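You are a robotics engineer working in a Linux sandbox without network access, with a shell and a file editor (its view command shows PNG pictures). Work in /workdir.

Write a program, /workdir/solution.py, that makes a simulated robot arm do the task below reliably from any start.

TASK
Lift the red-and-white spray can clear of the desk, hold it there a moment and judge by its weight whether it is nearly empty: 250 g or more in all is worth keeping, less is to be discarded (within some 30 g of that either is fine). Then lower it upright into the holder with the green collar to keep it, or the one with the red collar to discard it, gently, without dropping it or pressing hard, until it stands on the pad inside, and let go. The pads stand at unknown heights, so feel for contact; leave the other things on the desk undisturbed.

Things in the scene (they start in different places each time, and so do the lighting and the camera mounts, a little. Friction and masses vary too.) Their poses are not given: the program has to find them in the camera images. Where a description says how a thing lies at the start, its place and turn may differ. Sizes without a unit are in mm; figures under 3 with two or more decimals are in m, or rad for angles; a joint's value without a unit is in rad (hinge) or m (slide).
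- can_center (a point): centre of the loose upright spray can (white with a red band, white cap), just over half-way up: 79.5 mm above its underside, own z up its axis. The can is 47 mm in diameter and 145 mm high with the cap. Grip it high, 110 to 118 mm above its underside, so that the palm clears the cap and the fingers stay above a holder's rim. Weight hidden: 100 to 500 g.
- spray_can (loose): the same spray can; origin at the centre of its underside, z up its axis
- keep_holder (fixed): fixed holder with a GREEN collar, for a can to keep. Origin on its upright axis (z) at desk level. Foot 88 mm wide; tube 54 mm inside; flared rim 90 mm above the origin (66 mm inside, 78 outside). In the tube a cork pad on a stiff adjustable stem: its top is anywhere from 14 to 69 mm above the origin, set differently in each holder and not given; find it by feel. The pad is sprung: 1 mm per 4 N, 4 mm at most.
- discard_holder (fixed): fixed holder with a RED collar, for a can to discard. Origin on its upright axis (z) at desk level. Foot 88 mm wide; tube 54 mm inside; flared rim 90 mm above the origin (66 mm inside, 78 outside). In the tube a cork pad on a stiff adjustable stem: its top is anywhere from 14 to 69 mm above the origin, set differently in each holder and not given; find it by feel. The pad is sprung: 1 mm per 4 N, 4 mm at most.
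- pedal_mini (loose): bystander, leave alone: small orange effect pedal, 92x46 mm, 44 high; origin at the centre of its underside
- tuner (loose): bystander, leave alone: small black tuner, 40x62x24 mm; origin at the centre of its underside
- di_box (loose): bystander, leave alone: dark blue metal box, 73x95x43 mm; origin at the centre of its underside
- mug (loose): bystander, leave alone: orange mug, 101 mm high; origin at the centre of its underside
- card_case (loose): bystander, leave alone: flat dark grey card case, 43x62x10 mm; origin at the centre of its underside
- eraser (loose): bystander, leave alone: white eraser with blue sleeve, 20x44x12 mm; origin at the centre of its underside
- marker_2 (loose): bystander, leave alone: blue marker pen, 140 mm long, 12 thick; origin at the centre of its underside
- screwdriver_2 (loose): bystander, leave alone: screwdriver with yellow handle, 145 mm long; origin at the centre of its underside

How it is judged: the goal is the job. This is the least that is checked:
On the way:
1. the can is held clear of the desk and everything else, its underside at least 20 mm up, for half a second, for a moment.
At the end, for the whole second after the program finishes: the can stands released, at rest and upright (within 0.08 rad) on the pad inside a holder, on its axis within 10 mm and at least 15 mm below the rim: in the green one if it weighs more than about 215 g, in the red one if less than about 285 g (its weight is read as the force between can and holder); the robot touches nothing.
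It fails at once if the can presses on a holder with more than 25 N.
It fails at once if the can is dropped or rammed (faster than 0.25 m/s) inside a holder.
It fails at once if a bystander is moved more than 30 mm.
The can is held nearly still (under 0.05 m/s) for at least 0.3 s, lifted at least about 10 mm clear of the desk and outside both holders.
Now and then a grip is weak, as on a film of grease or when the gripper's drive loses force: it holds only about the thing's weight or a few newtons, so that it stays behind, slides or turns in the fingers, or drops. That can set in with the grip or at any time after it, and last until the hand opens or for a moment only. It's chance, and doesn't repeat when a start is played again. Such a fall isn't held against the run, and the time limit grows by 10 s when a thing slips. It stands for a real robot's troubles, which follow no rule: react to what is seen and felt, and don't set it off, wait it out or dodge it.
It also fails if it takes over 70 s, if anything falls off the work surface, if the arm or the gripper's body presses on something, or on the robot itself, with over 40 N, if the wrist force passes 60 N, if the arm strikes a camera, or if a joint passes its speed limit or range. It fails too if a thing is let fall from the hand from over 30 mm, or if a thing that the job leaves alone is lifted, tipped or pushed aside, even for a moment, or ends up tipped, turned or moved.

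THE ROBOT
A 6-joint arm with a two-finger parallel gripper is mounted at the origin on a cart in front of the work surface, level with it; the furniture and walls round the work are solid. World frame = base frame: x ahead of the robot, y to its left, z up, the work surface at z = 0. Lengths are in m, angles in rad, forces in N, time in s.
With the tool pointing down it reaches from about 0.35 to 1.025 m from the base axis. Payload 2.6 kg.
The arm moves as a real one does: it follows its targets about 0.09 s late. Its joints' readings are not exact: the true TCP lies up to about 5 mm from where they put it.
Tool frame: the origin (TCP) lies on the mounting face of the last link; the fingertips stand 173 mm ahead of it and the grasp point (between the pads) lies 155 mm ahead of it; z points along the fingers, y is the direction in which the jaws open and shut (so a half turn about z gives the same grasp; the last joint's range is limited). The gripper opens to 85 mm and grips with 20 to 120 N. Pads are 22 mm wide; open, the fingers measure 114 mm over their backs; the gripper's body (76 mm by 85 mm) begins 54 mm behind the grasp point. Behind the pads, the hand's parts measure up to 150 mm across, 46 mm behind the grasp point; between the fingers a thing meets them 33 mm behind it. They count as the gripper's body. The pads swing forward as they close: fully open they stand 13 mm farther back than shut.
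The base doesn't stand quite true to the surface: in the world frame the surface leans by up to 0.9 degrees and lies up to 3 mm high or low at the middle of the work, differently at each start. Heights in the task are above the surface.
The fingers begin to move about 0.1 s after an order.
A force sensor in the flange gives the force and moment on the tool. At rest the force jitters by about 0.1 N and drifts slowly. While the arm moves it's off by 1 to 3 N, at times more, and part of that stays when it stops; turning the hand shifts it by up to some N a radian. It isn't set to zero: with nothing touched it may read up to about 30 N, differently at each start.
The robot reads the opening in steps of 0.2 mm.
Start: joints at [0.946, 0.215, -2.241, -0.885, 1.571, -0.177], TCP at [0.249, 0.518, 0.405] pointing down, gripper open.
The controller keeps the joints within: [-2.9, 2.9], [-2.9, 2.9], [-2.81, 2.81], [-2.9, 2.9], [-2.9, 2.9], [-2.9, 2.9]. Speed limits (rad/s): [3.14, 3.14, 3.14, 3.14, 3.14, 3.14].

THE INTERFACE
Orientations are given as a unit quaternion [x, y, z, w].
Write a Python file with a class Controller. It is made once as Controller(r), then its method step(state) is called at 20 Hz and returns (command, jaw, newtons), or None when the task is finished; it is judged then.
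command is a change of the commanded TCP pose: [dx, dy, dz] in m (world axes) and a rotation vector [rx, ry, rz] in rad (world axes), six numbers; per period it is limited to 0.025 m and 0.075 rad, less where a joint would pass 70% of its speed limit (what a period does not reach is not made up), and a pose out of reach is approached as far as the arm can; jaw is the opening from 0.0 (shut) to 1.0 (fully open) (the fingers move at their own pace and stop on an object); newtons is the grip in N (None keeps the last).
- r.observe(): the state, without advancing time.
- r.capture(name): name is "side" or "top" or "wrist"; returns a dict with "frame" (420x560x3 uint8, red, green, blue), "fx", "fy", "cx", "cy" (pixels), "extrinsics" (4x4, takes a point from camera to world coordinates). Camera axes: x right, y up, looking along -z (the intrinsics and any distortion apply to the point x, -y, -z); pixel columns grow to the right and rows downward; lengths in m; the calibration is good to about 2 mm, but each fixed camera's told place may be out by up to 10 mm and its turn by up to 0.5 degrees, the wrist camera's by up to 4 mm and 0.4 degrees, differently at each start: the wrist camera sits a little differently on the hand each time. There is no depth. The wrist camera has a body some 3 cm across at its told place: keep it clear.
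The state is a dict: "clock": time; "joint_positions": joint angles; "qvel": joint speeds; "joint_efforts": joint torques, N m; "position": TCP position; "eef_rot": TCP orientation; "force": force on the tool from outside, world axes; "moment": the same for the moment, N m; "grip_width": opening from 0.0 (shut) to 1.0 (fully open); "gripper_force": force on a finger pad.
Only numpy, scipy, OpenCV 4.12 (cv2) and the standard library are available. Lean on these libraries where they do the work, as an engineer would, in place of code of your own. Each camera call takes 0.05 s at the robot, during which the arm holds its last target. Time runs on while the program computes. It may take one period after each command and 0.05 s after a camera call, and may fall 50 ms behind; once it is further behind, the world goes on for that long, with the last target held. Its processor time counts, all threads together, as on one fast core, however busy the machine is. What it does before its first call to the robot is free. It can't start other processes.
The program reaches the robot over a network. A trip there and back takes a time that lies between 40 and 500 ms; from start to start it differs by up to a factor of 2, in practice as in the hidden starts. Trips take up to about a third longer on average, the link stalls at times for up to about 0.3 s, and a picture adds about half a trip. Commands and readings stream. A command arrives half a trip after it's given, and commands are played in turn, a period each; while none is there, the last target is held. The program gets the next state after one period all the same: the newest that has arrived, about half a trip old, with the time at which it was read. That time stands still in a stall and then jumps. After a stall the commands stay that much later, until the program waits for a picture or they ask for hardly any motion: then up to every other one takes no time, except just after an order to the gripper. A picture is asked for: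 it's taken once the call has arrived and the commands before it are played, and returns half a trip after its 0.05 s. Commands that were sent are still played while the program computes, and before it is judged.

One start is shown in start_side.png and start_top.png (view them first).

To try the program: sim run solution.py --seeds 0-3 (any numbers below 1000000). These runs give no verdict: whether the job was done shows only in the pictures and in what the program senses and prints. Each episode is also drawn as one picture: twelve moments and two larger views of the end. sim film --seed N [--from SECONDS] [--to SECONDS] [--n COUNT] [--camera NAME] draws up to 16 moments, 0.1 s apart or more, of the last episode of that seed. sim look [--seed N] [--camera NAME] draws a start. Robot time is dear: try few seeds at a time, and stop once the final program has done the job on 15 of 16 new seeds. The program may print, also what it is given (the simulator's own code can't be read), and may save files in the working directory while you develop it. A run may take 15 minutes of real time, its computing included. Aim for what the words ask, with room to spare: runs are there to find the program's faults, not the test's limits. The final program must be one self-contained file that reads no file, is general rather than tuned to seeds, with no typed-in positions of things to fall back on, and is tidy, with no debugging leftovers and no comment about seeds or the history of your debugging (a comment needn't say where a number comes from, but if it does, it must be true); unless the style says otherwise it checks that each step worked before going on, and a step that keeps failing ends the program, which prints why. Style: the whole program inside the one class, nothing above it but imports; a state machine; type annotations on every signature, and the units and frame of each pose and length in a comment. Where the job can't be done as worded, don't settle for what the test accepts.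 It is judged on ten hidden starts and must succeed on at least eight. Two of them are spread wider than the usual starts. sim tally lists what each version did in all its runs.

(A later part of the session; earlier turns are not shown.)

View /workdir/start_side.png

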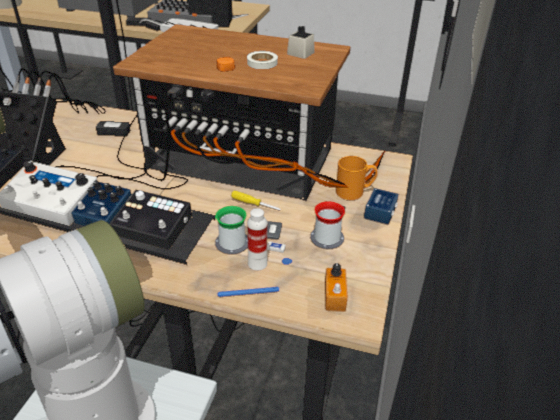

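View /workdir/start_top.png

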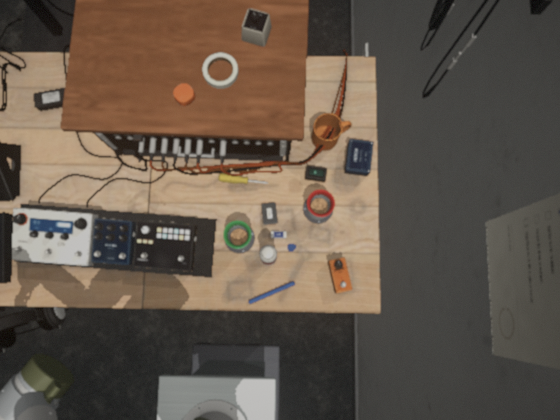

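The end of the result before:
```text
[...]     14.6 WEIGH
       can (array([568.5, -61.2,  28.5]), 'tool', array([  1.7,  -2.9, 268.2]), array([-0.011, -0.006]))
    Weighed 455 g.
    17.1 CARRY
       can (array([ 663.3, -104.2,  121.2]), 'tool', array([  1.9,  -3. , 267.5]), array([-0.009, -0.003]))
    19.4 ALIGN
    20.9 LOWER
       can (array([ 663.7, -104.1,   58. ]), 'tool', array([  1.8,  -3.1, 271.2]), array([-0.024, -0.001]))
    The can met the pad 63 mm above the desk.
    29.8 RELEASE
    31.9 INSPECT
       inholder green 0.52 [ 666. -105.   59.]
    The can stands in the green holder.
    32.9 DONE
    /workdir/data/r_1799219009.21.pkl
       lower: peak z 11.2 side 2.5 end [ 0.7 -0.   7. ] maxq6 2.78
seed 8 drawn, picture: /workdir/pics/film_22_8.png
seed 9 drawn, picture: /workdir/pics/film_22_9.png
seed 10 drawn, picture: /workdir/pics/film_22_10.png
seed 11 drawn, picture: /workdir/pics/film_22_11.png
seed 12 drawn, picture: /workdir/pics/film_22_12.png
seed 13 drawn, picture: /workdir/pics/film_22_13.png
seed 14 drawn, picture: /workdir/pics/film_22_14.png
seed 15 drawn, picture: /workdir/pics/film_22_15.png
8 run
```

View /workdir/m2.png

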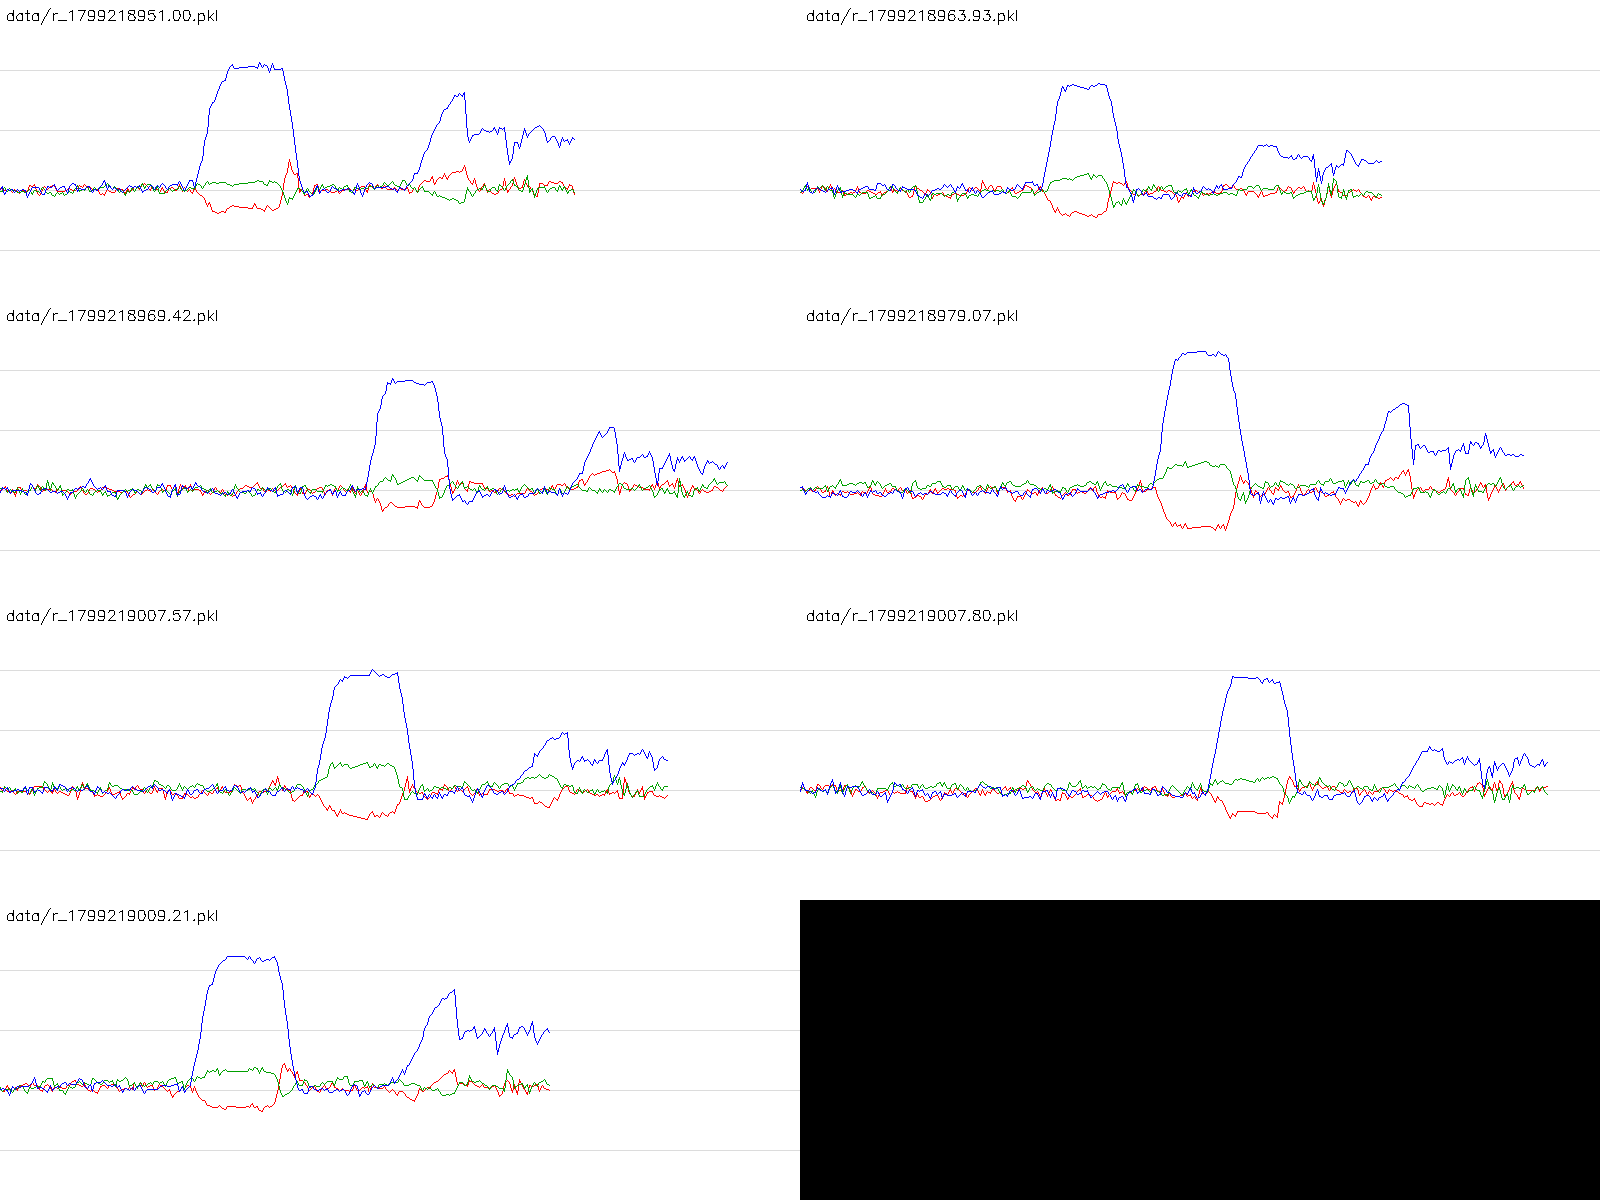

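```bash
cd /workdir; grep -A12 "seed 11:" o.txt; grep -A45 "seed 9:" o.txt | grep "stand\|rim"; cat > pw.py <<'E'
import pickle,glob,sys,numpy as np,cv2
O=[];I=[]
for fn in sorted(glob.glob('data/r_*'))[int(sys.argv[1]):]:
    log,P=pickle.load(open(fn,'rb'))
    I+=[p[1]['frame'][120:,150:450,::-1] for p in P if p[0]=='INSPECT:wrist'][:1]
    im=np.full((170,1800,3),255,np.uint8);F=np.array([l['force'][2] for l in log]);t=np.array([l['clock'] for l in log]);tag=[l['tag'] for l in log]
    F-=F[tag.index('WEIGH')-35];z=np.array([l['position'][2] for l in log])
    for k in range(-5,2):cv2.line(im,(0,35-25*k),(1800,35-25*k),(220,220,220))
    cv2.polylines(im,[np.c_[(t-7)*42,170-(z-.25)*800].astype(np.int32)],0,(0,180,0))
    cv2.polylines(im,[np.c_[(t-7)*42,35-F*25].astype(np.int32)],0,(255,0,0));O.append(im)
cv2.imwrite('m2.png',np.vstack(O));I+=[I[0]*0]*(-len(I)%5);cv2.imwrite('m1.png',np.vstack([np.hstack(I[i:i+5]) for i in range(0,len(I),5)]))
E
python3 pw.py 8; sim film --seed 11 --from 12.8 --to 13.8 --n 6 --camera wrist
```

View /workdir/m2.png

View /workdir/m1.png

View /workdir/pics/film_22_11.png

```text
seed 11: stopped at 13.77 s: the arm or the gripper's body pressed on something with over 40 N (gripper body on spray_can_c0) (13.77 s, 0.71 s of it while the program computed)
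  peaks (forces smoothed over 0.04 s; joint_speed as a share of its limit): {'wrist_N': 3.14, 'joint_speed': 0.29}
  printed:
    0.0 SURVEY
       rim green [ 656.4 -122.2   80.6]
       rim red [ 489.3 -259.7   83.2]
       stand 0.85 [ 457. -116.   -8.]
       stand 0.95 [ 443. -119.   -8.]
       stand 1.0 [ 444. -120.   -8.]
    7.7 AIM
       stand 0.96 [ 442. -121.   -8.]
       can (array([ 444.1, -120.8,  -13.8]), 'tool', array([  0. ,  -0.9, 355.6]), array([ 0.002, -0.   ]))
    9.8 GRASP
       rim red [664.5 -23.8  84.1]
       rim green [ 490.4 -120.6   87.6]
       stand 0.63 [ 515. -207.   -4.]
       stand 0.59 [ 523. -214.   -4.]
       stand 0.32 [ 526. -215.   -4.]
       stand 0.48 [ 527. -213.   -4.]
       rim green [ 490.9 -120.3   87.2]
       stand 0.07 [636. -74.  -4.]
       stand 0.63 [537. -96.  -4.]
       stand 0.32 [ 498. -120.   -4.]
       stand 0.14 [676. -75.  -4.]
       stand 0.63 [536. -96.  -4.]
       stand 0.18 [ 500. -107.   -4.]
       stand 0.14 [676. -75.  -4.]
       stand 0.63 [536. -96.  -4.]
       stand 0.31 [ 498. -119.   -4.]
picture: /workdir/pics/part_0_11.png
```

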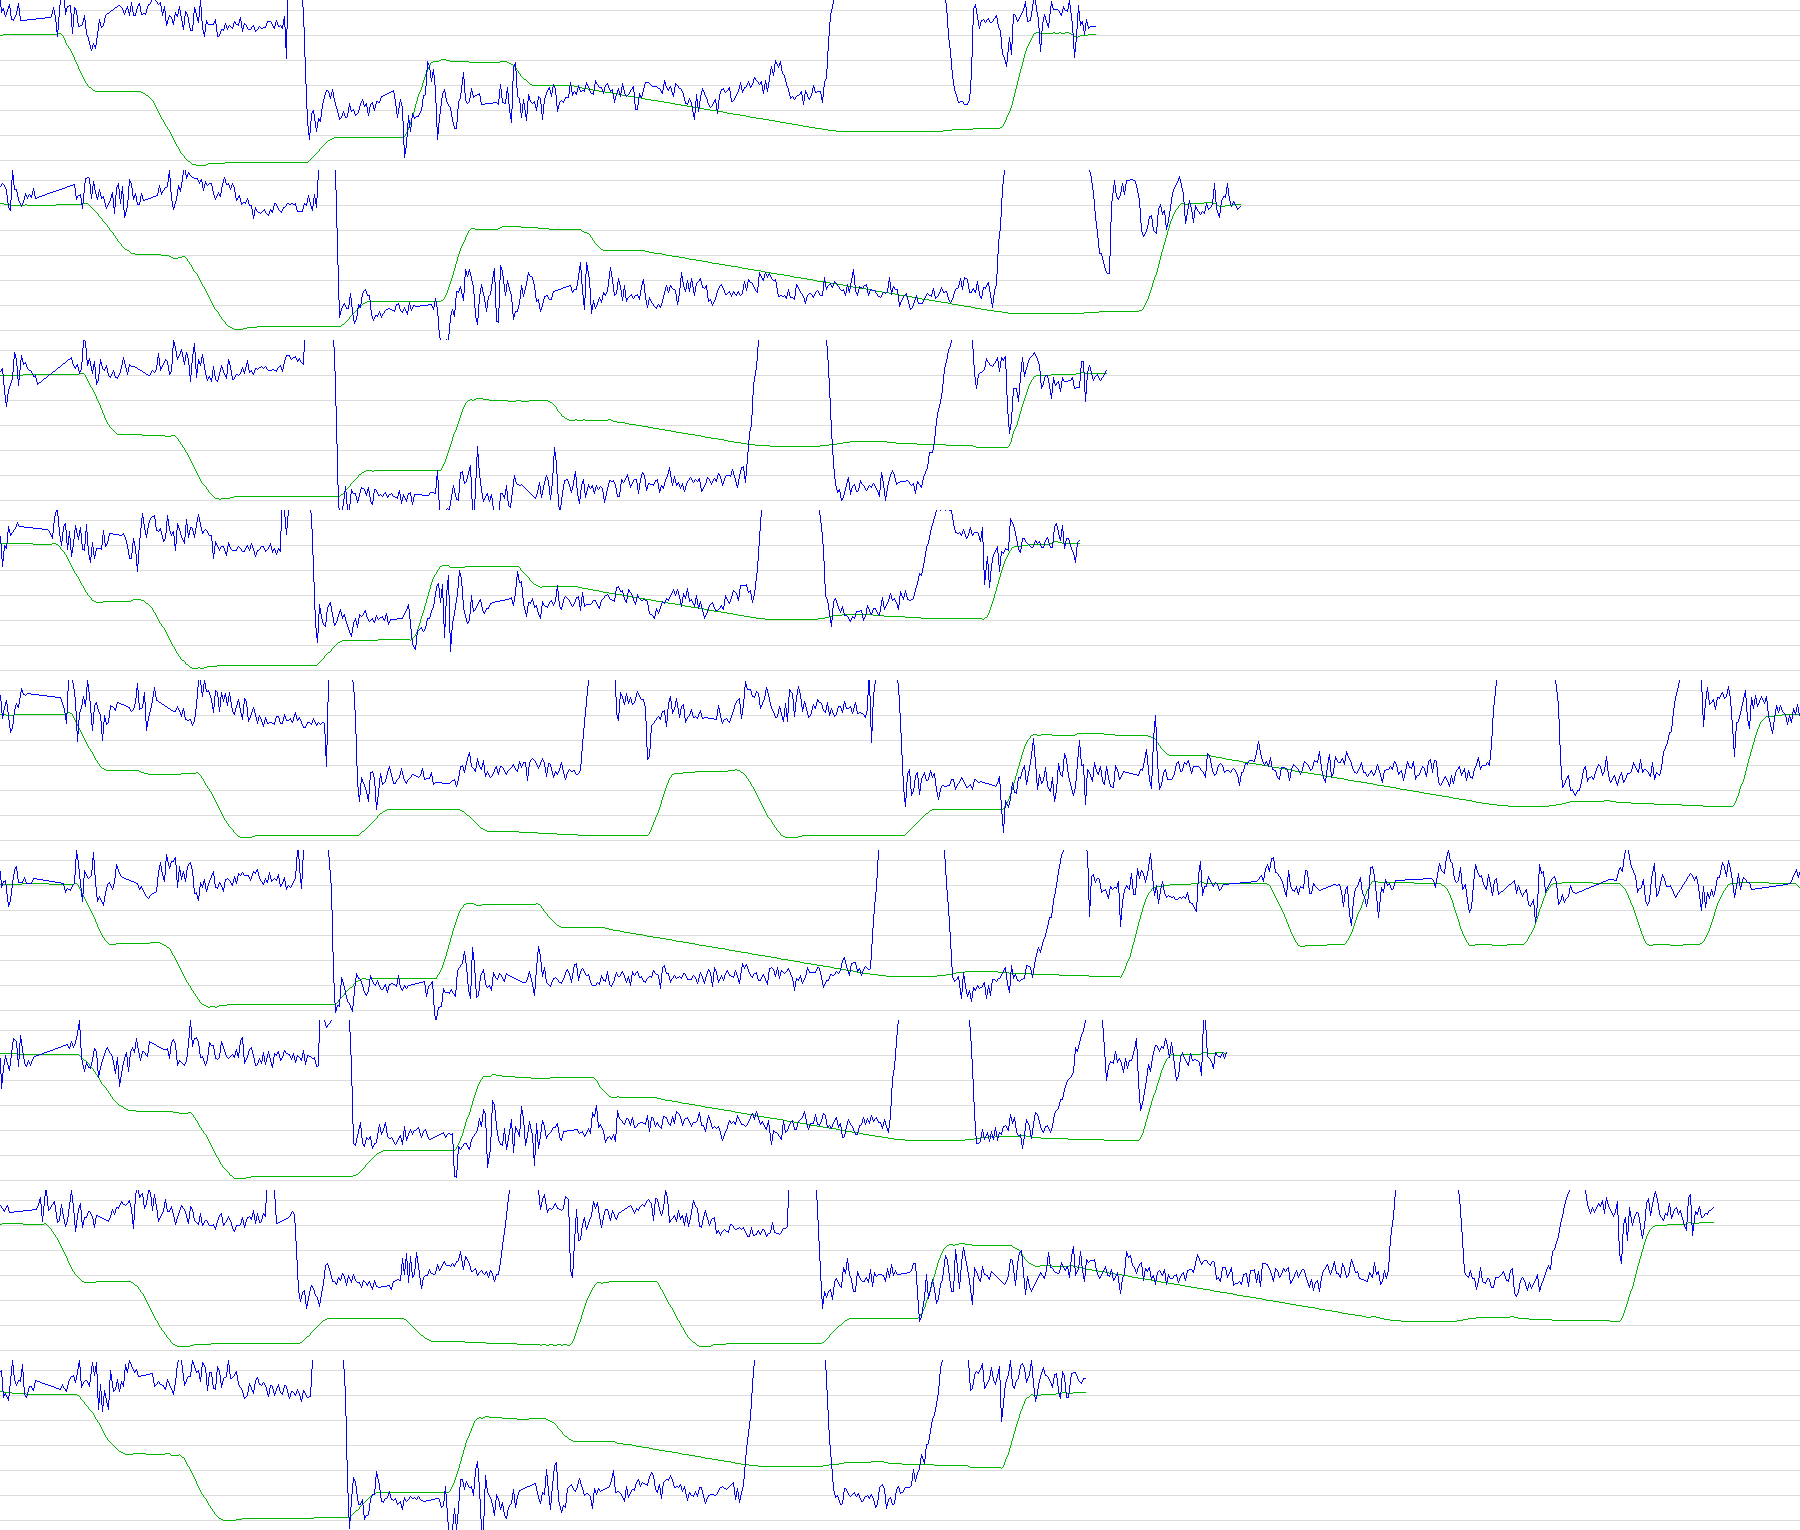

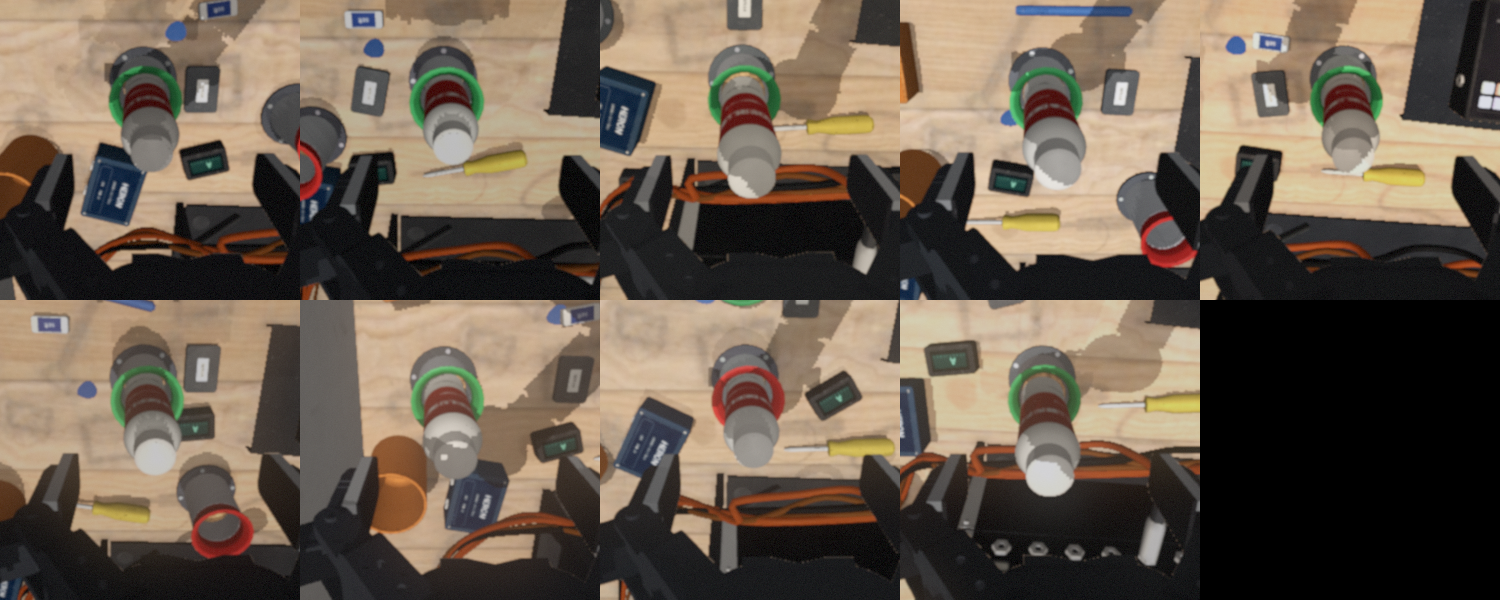

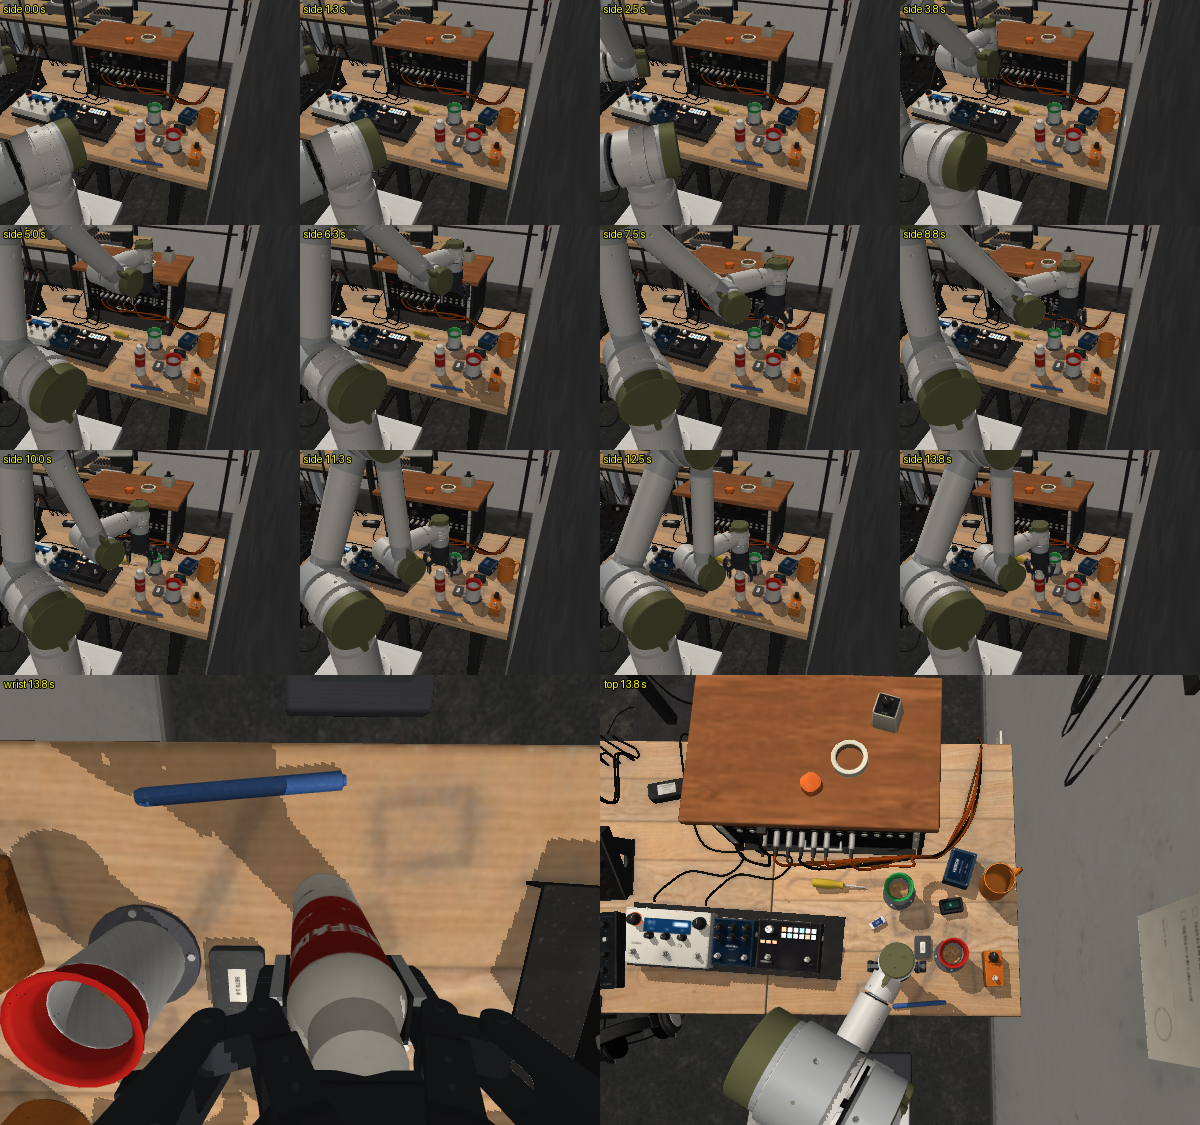

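```bash
cd /workdir; cat > nz.py <<'E'
import pickle,glob,numpy as np
np.set_printoptions(precision=3,suppress=True,linewidth=200)
AC=[];S=[]
for fn in sorted(glob.glob('data/r_*'))[4:]:
    log,P=pickle.load(open(fn,'rb'))
    t=np.array([l['clock'] for l in log]);k=np.r_[True,np.diff(t)>0];log=[l for l,x in zip(log,k) if x];t=t[k]
    F=np.array([l['force'][2] for l in log]);p=np.array([l['position'] for l in log]);z=p[:,2];tag=np.array([l['tag'] for l in log]);g=np.array([l['gripper_force'] for l in log])>5
    v=np.gradient(z,t);sp=np.linalg.norm(np.gradient(p,t,axis=0),axis=1);a=np.gradient(v,t)
    d=np.zeros(len(t))
    for i in range(1,len(t)): d[i]=np.clip(d[i-1]+(z[i]-z[i-1])/.001,-1,1)
    hang=np.median(F[g&(tag=='WEIGH')])
    ok=(t>8)&(abs(a)<.15)&(~g|(F<hang+1.3));bad=np.convolve(np.r_[0,np.diff(g*1)]!=0,np.ones(7),'same')>0;ok&=~bad
    A=np.c_[np.ones(len(t)),-1.*g,d*(sp<.002),np.sign(v)*(abs(v)>.002)]
    x=np.linalg.lstsq(A[ok],F[ok],rcond=None)[0];r=F-A@x
    ac=[np.mean((r[:len(r)-j]*r[j:])[ok[:len(r)-j]&ok[j:]]) for j in(0,1,2,5,10,20,40,60,100,200)];AC.append(ac)
    print(fn[-10:],x[1]/9.81*1e3,x[2:],np.array(ac)[:7])
print(np.mean(AC,0))
E
python3 nz.py
cp solution.py pr4.py; cat >> pr4.py <<'E'

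_B=Controller
class Controller(_B):
    def _grasp(s):
        print('rims',s.rims,'aim',s.can.base)
        s.jaw=0.
        yield from s._move(s.can.base+[0,0,.173+.17],.1); yield from s._settle(); yield from s._wait(.5)
        z=yield from s._mean_force(.3)
        ok=yield from s._feel_down(z,2.,s.can.base[2]+.173+.13,.005)
        print('cap',ok,s.reading['position'],s.reading['force']-z,s.reading['position'][2]-.173-s.can.base[2])
        yield from s._move(s.position+[0,0,.02],.1)
        if abs(s.can.base[1]+.1208)<.003:
            yield from s._move(np.array([.45,-.005,s.position[2]]),.2); yield from s._move(np.array([.45,-.005,.182]),.2); yield from s._settle()
            z=yield from s._mean_force(.3)
            ok=yield from s._feel_down(z,2.,.15,.005)
            print('desk',ok,s.reading['position'],s.reading['position'][2]-.173)
        return s.State.DONE
E
sim run pr4.py --seeds 11,9,7
```

```text
737.22.pkl 445.66693310611515 [-0.303 -0.172] [0.152 0.05  0.025 0.03  0.01  0.005 0.014]
738.69.pkl 283.0756232979728 [-0.276 -0.161] [0.142 0.07  0.042 0.016 0.021 0.03  0.003]
742.44.pkl 477.41155654649845 [-0.245 -0.154] [ 0.136  0.056  0.028  0.021 -0.011  0.005  0.002]
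752.86.pkl 260.2580723084435 [-0.016 -0.21 ] [ 0.132  0.049  0.034  0.011  0.018 -0.013  0.004]
787.08.pkl 331.6613485363286 [-0.234 -0.227] [ 0.138  0.059  0.043  0.005  0.014 -0.009  0.005]
789.42.pkl 413.93015806921255 [-0.3   -0.253] [ 0.141  0.066  0.052  0.025  0.004 -0.012 -0.011]
951.00.pkl 487.2418686192655 [-0.094 -0.181] [0.145 0.06  0.037 0.042 0.028 0.024 0.022]
963.93.pkl 269.79865820603084 [-0.301 -0.213] [ 0.12   0.046  0.029  0.027  0.002 -0.012 -0.001]
969.42.pkl 276.5087224918333 [-0.273 -0.213] [ 0.131  0.047  0.018  0.017 -0.005  0.007  0.003]
979.07.pkl 393.65016868799034 [-0.119 -0.193] [ 0.112  0.041  0.02   0.018  0.008  0.005 -0.002]
007.57.pkl 296.24977762849903 [-0.147 -0.15 ] [0.119 0.04  0.025 0.013 0.021 0.001 0.011]
007.80.pkl 250.11924861840572 [-0.253 -0.136] [ 0.135  0.065  0.046  0.026  0.015  0.005 -0.006]
009.21.pkl 458.2745637654978 [-0.212 -0.065] [ 0.15   0.063  0.043  0.019  0.005 -0.001 -0.01 ]
[ 0.135  0.055  0.034  0.021  0.01   0.003  0.003  0.    -0.007  0.   ]
seed 11: ran (23.67 s, 0.6 s of it while the program computed)
  peaks (forces smoothed over 0.04 s; joint_speed as a share of its limit): {'wrist_N': 17.44, 'joint_speed': 0.31}
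  printed:
    rims {'green': array([ 0.65639004, -0.12223368,  0.080574  ]), 'red': array([ 0.4893132 , -0.25965939,  0.08316546])} aim [ 0.44414118 -0.12079677 -0.01094378]
    cap True [ 0.4444351  -0.12077435  0.31415263] [-1.61504982  1.58946398 10.28365279] 0.15209641874164012
    desk True [ 0.44936894 -0.00588734  0.1696099 ] -0.003390096291632394
seed 9: ran (19.37 s, 0.62 s of it while the program computed)
  peaks (forces smoothed over 0.04 s; joint_speed as a share of its limit): {'wrist_N': 10.14, 'joint_speed': 0.3}
  printed:
    rims {'red': array([ 0.66455422, -0.02383986,  0.08409673]), 'green': array([ 0.49035511, -0.1205583 ,  0.08762112])} aim [ 0.52516324 -0.21300329 -0.00145848]
    cap True [ 0.52612023 -0.21341764  0.31819433] [-1.58554561  1.31621272 10.02432692] 0.14665281452438822
seed 7: ran (18.67 s, 0.69 s of it while the program computed)
  peaks (forces smoothed over 0.04 s; joint_speed as a share of its limit): {'wrist_N': 9.02, 'joint_speed': 0.29}
  printed:
    rims {'red': array([ 0.61696285, -0.03583772,  0.08996219]), 'green': array([ 0.57125225, -0.23791522,  0.08641668])} aim [ 0.4644833  -0.30817859 -0.00631757]
    cap True [ 0.46472728 -0.30833057  0.3160038 ] [-1.59631966  1.79586637  8.66273238] 0.14932137054548458
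seed 7 drawn, picture: /workdir/pics/film_25_7.png
seed 9 drawn, picture: /workdir/pics/film_25_9.png
seed 11 drawn, picture: /workdir/pics/film_25_11.png
3 run
```

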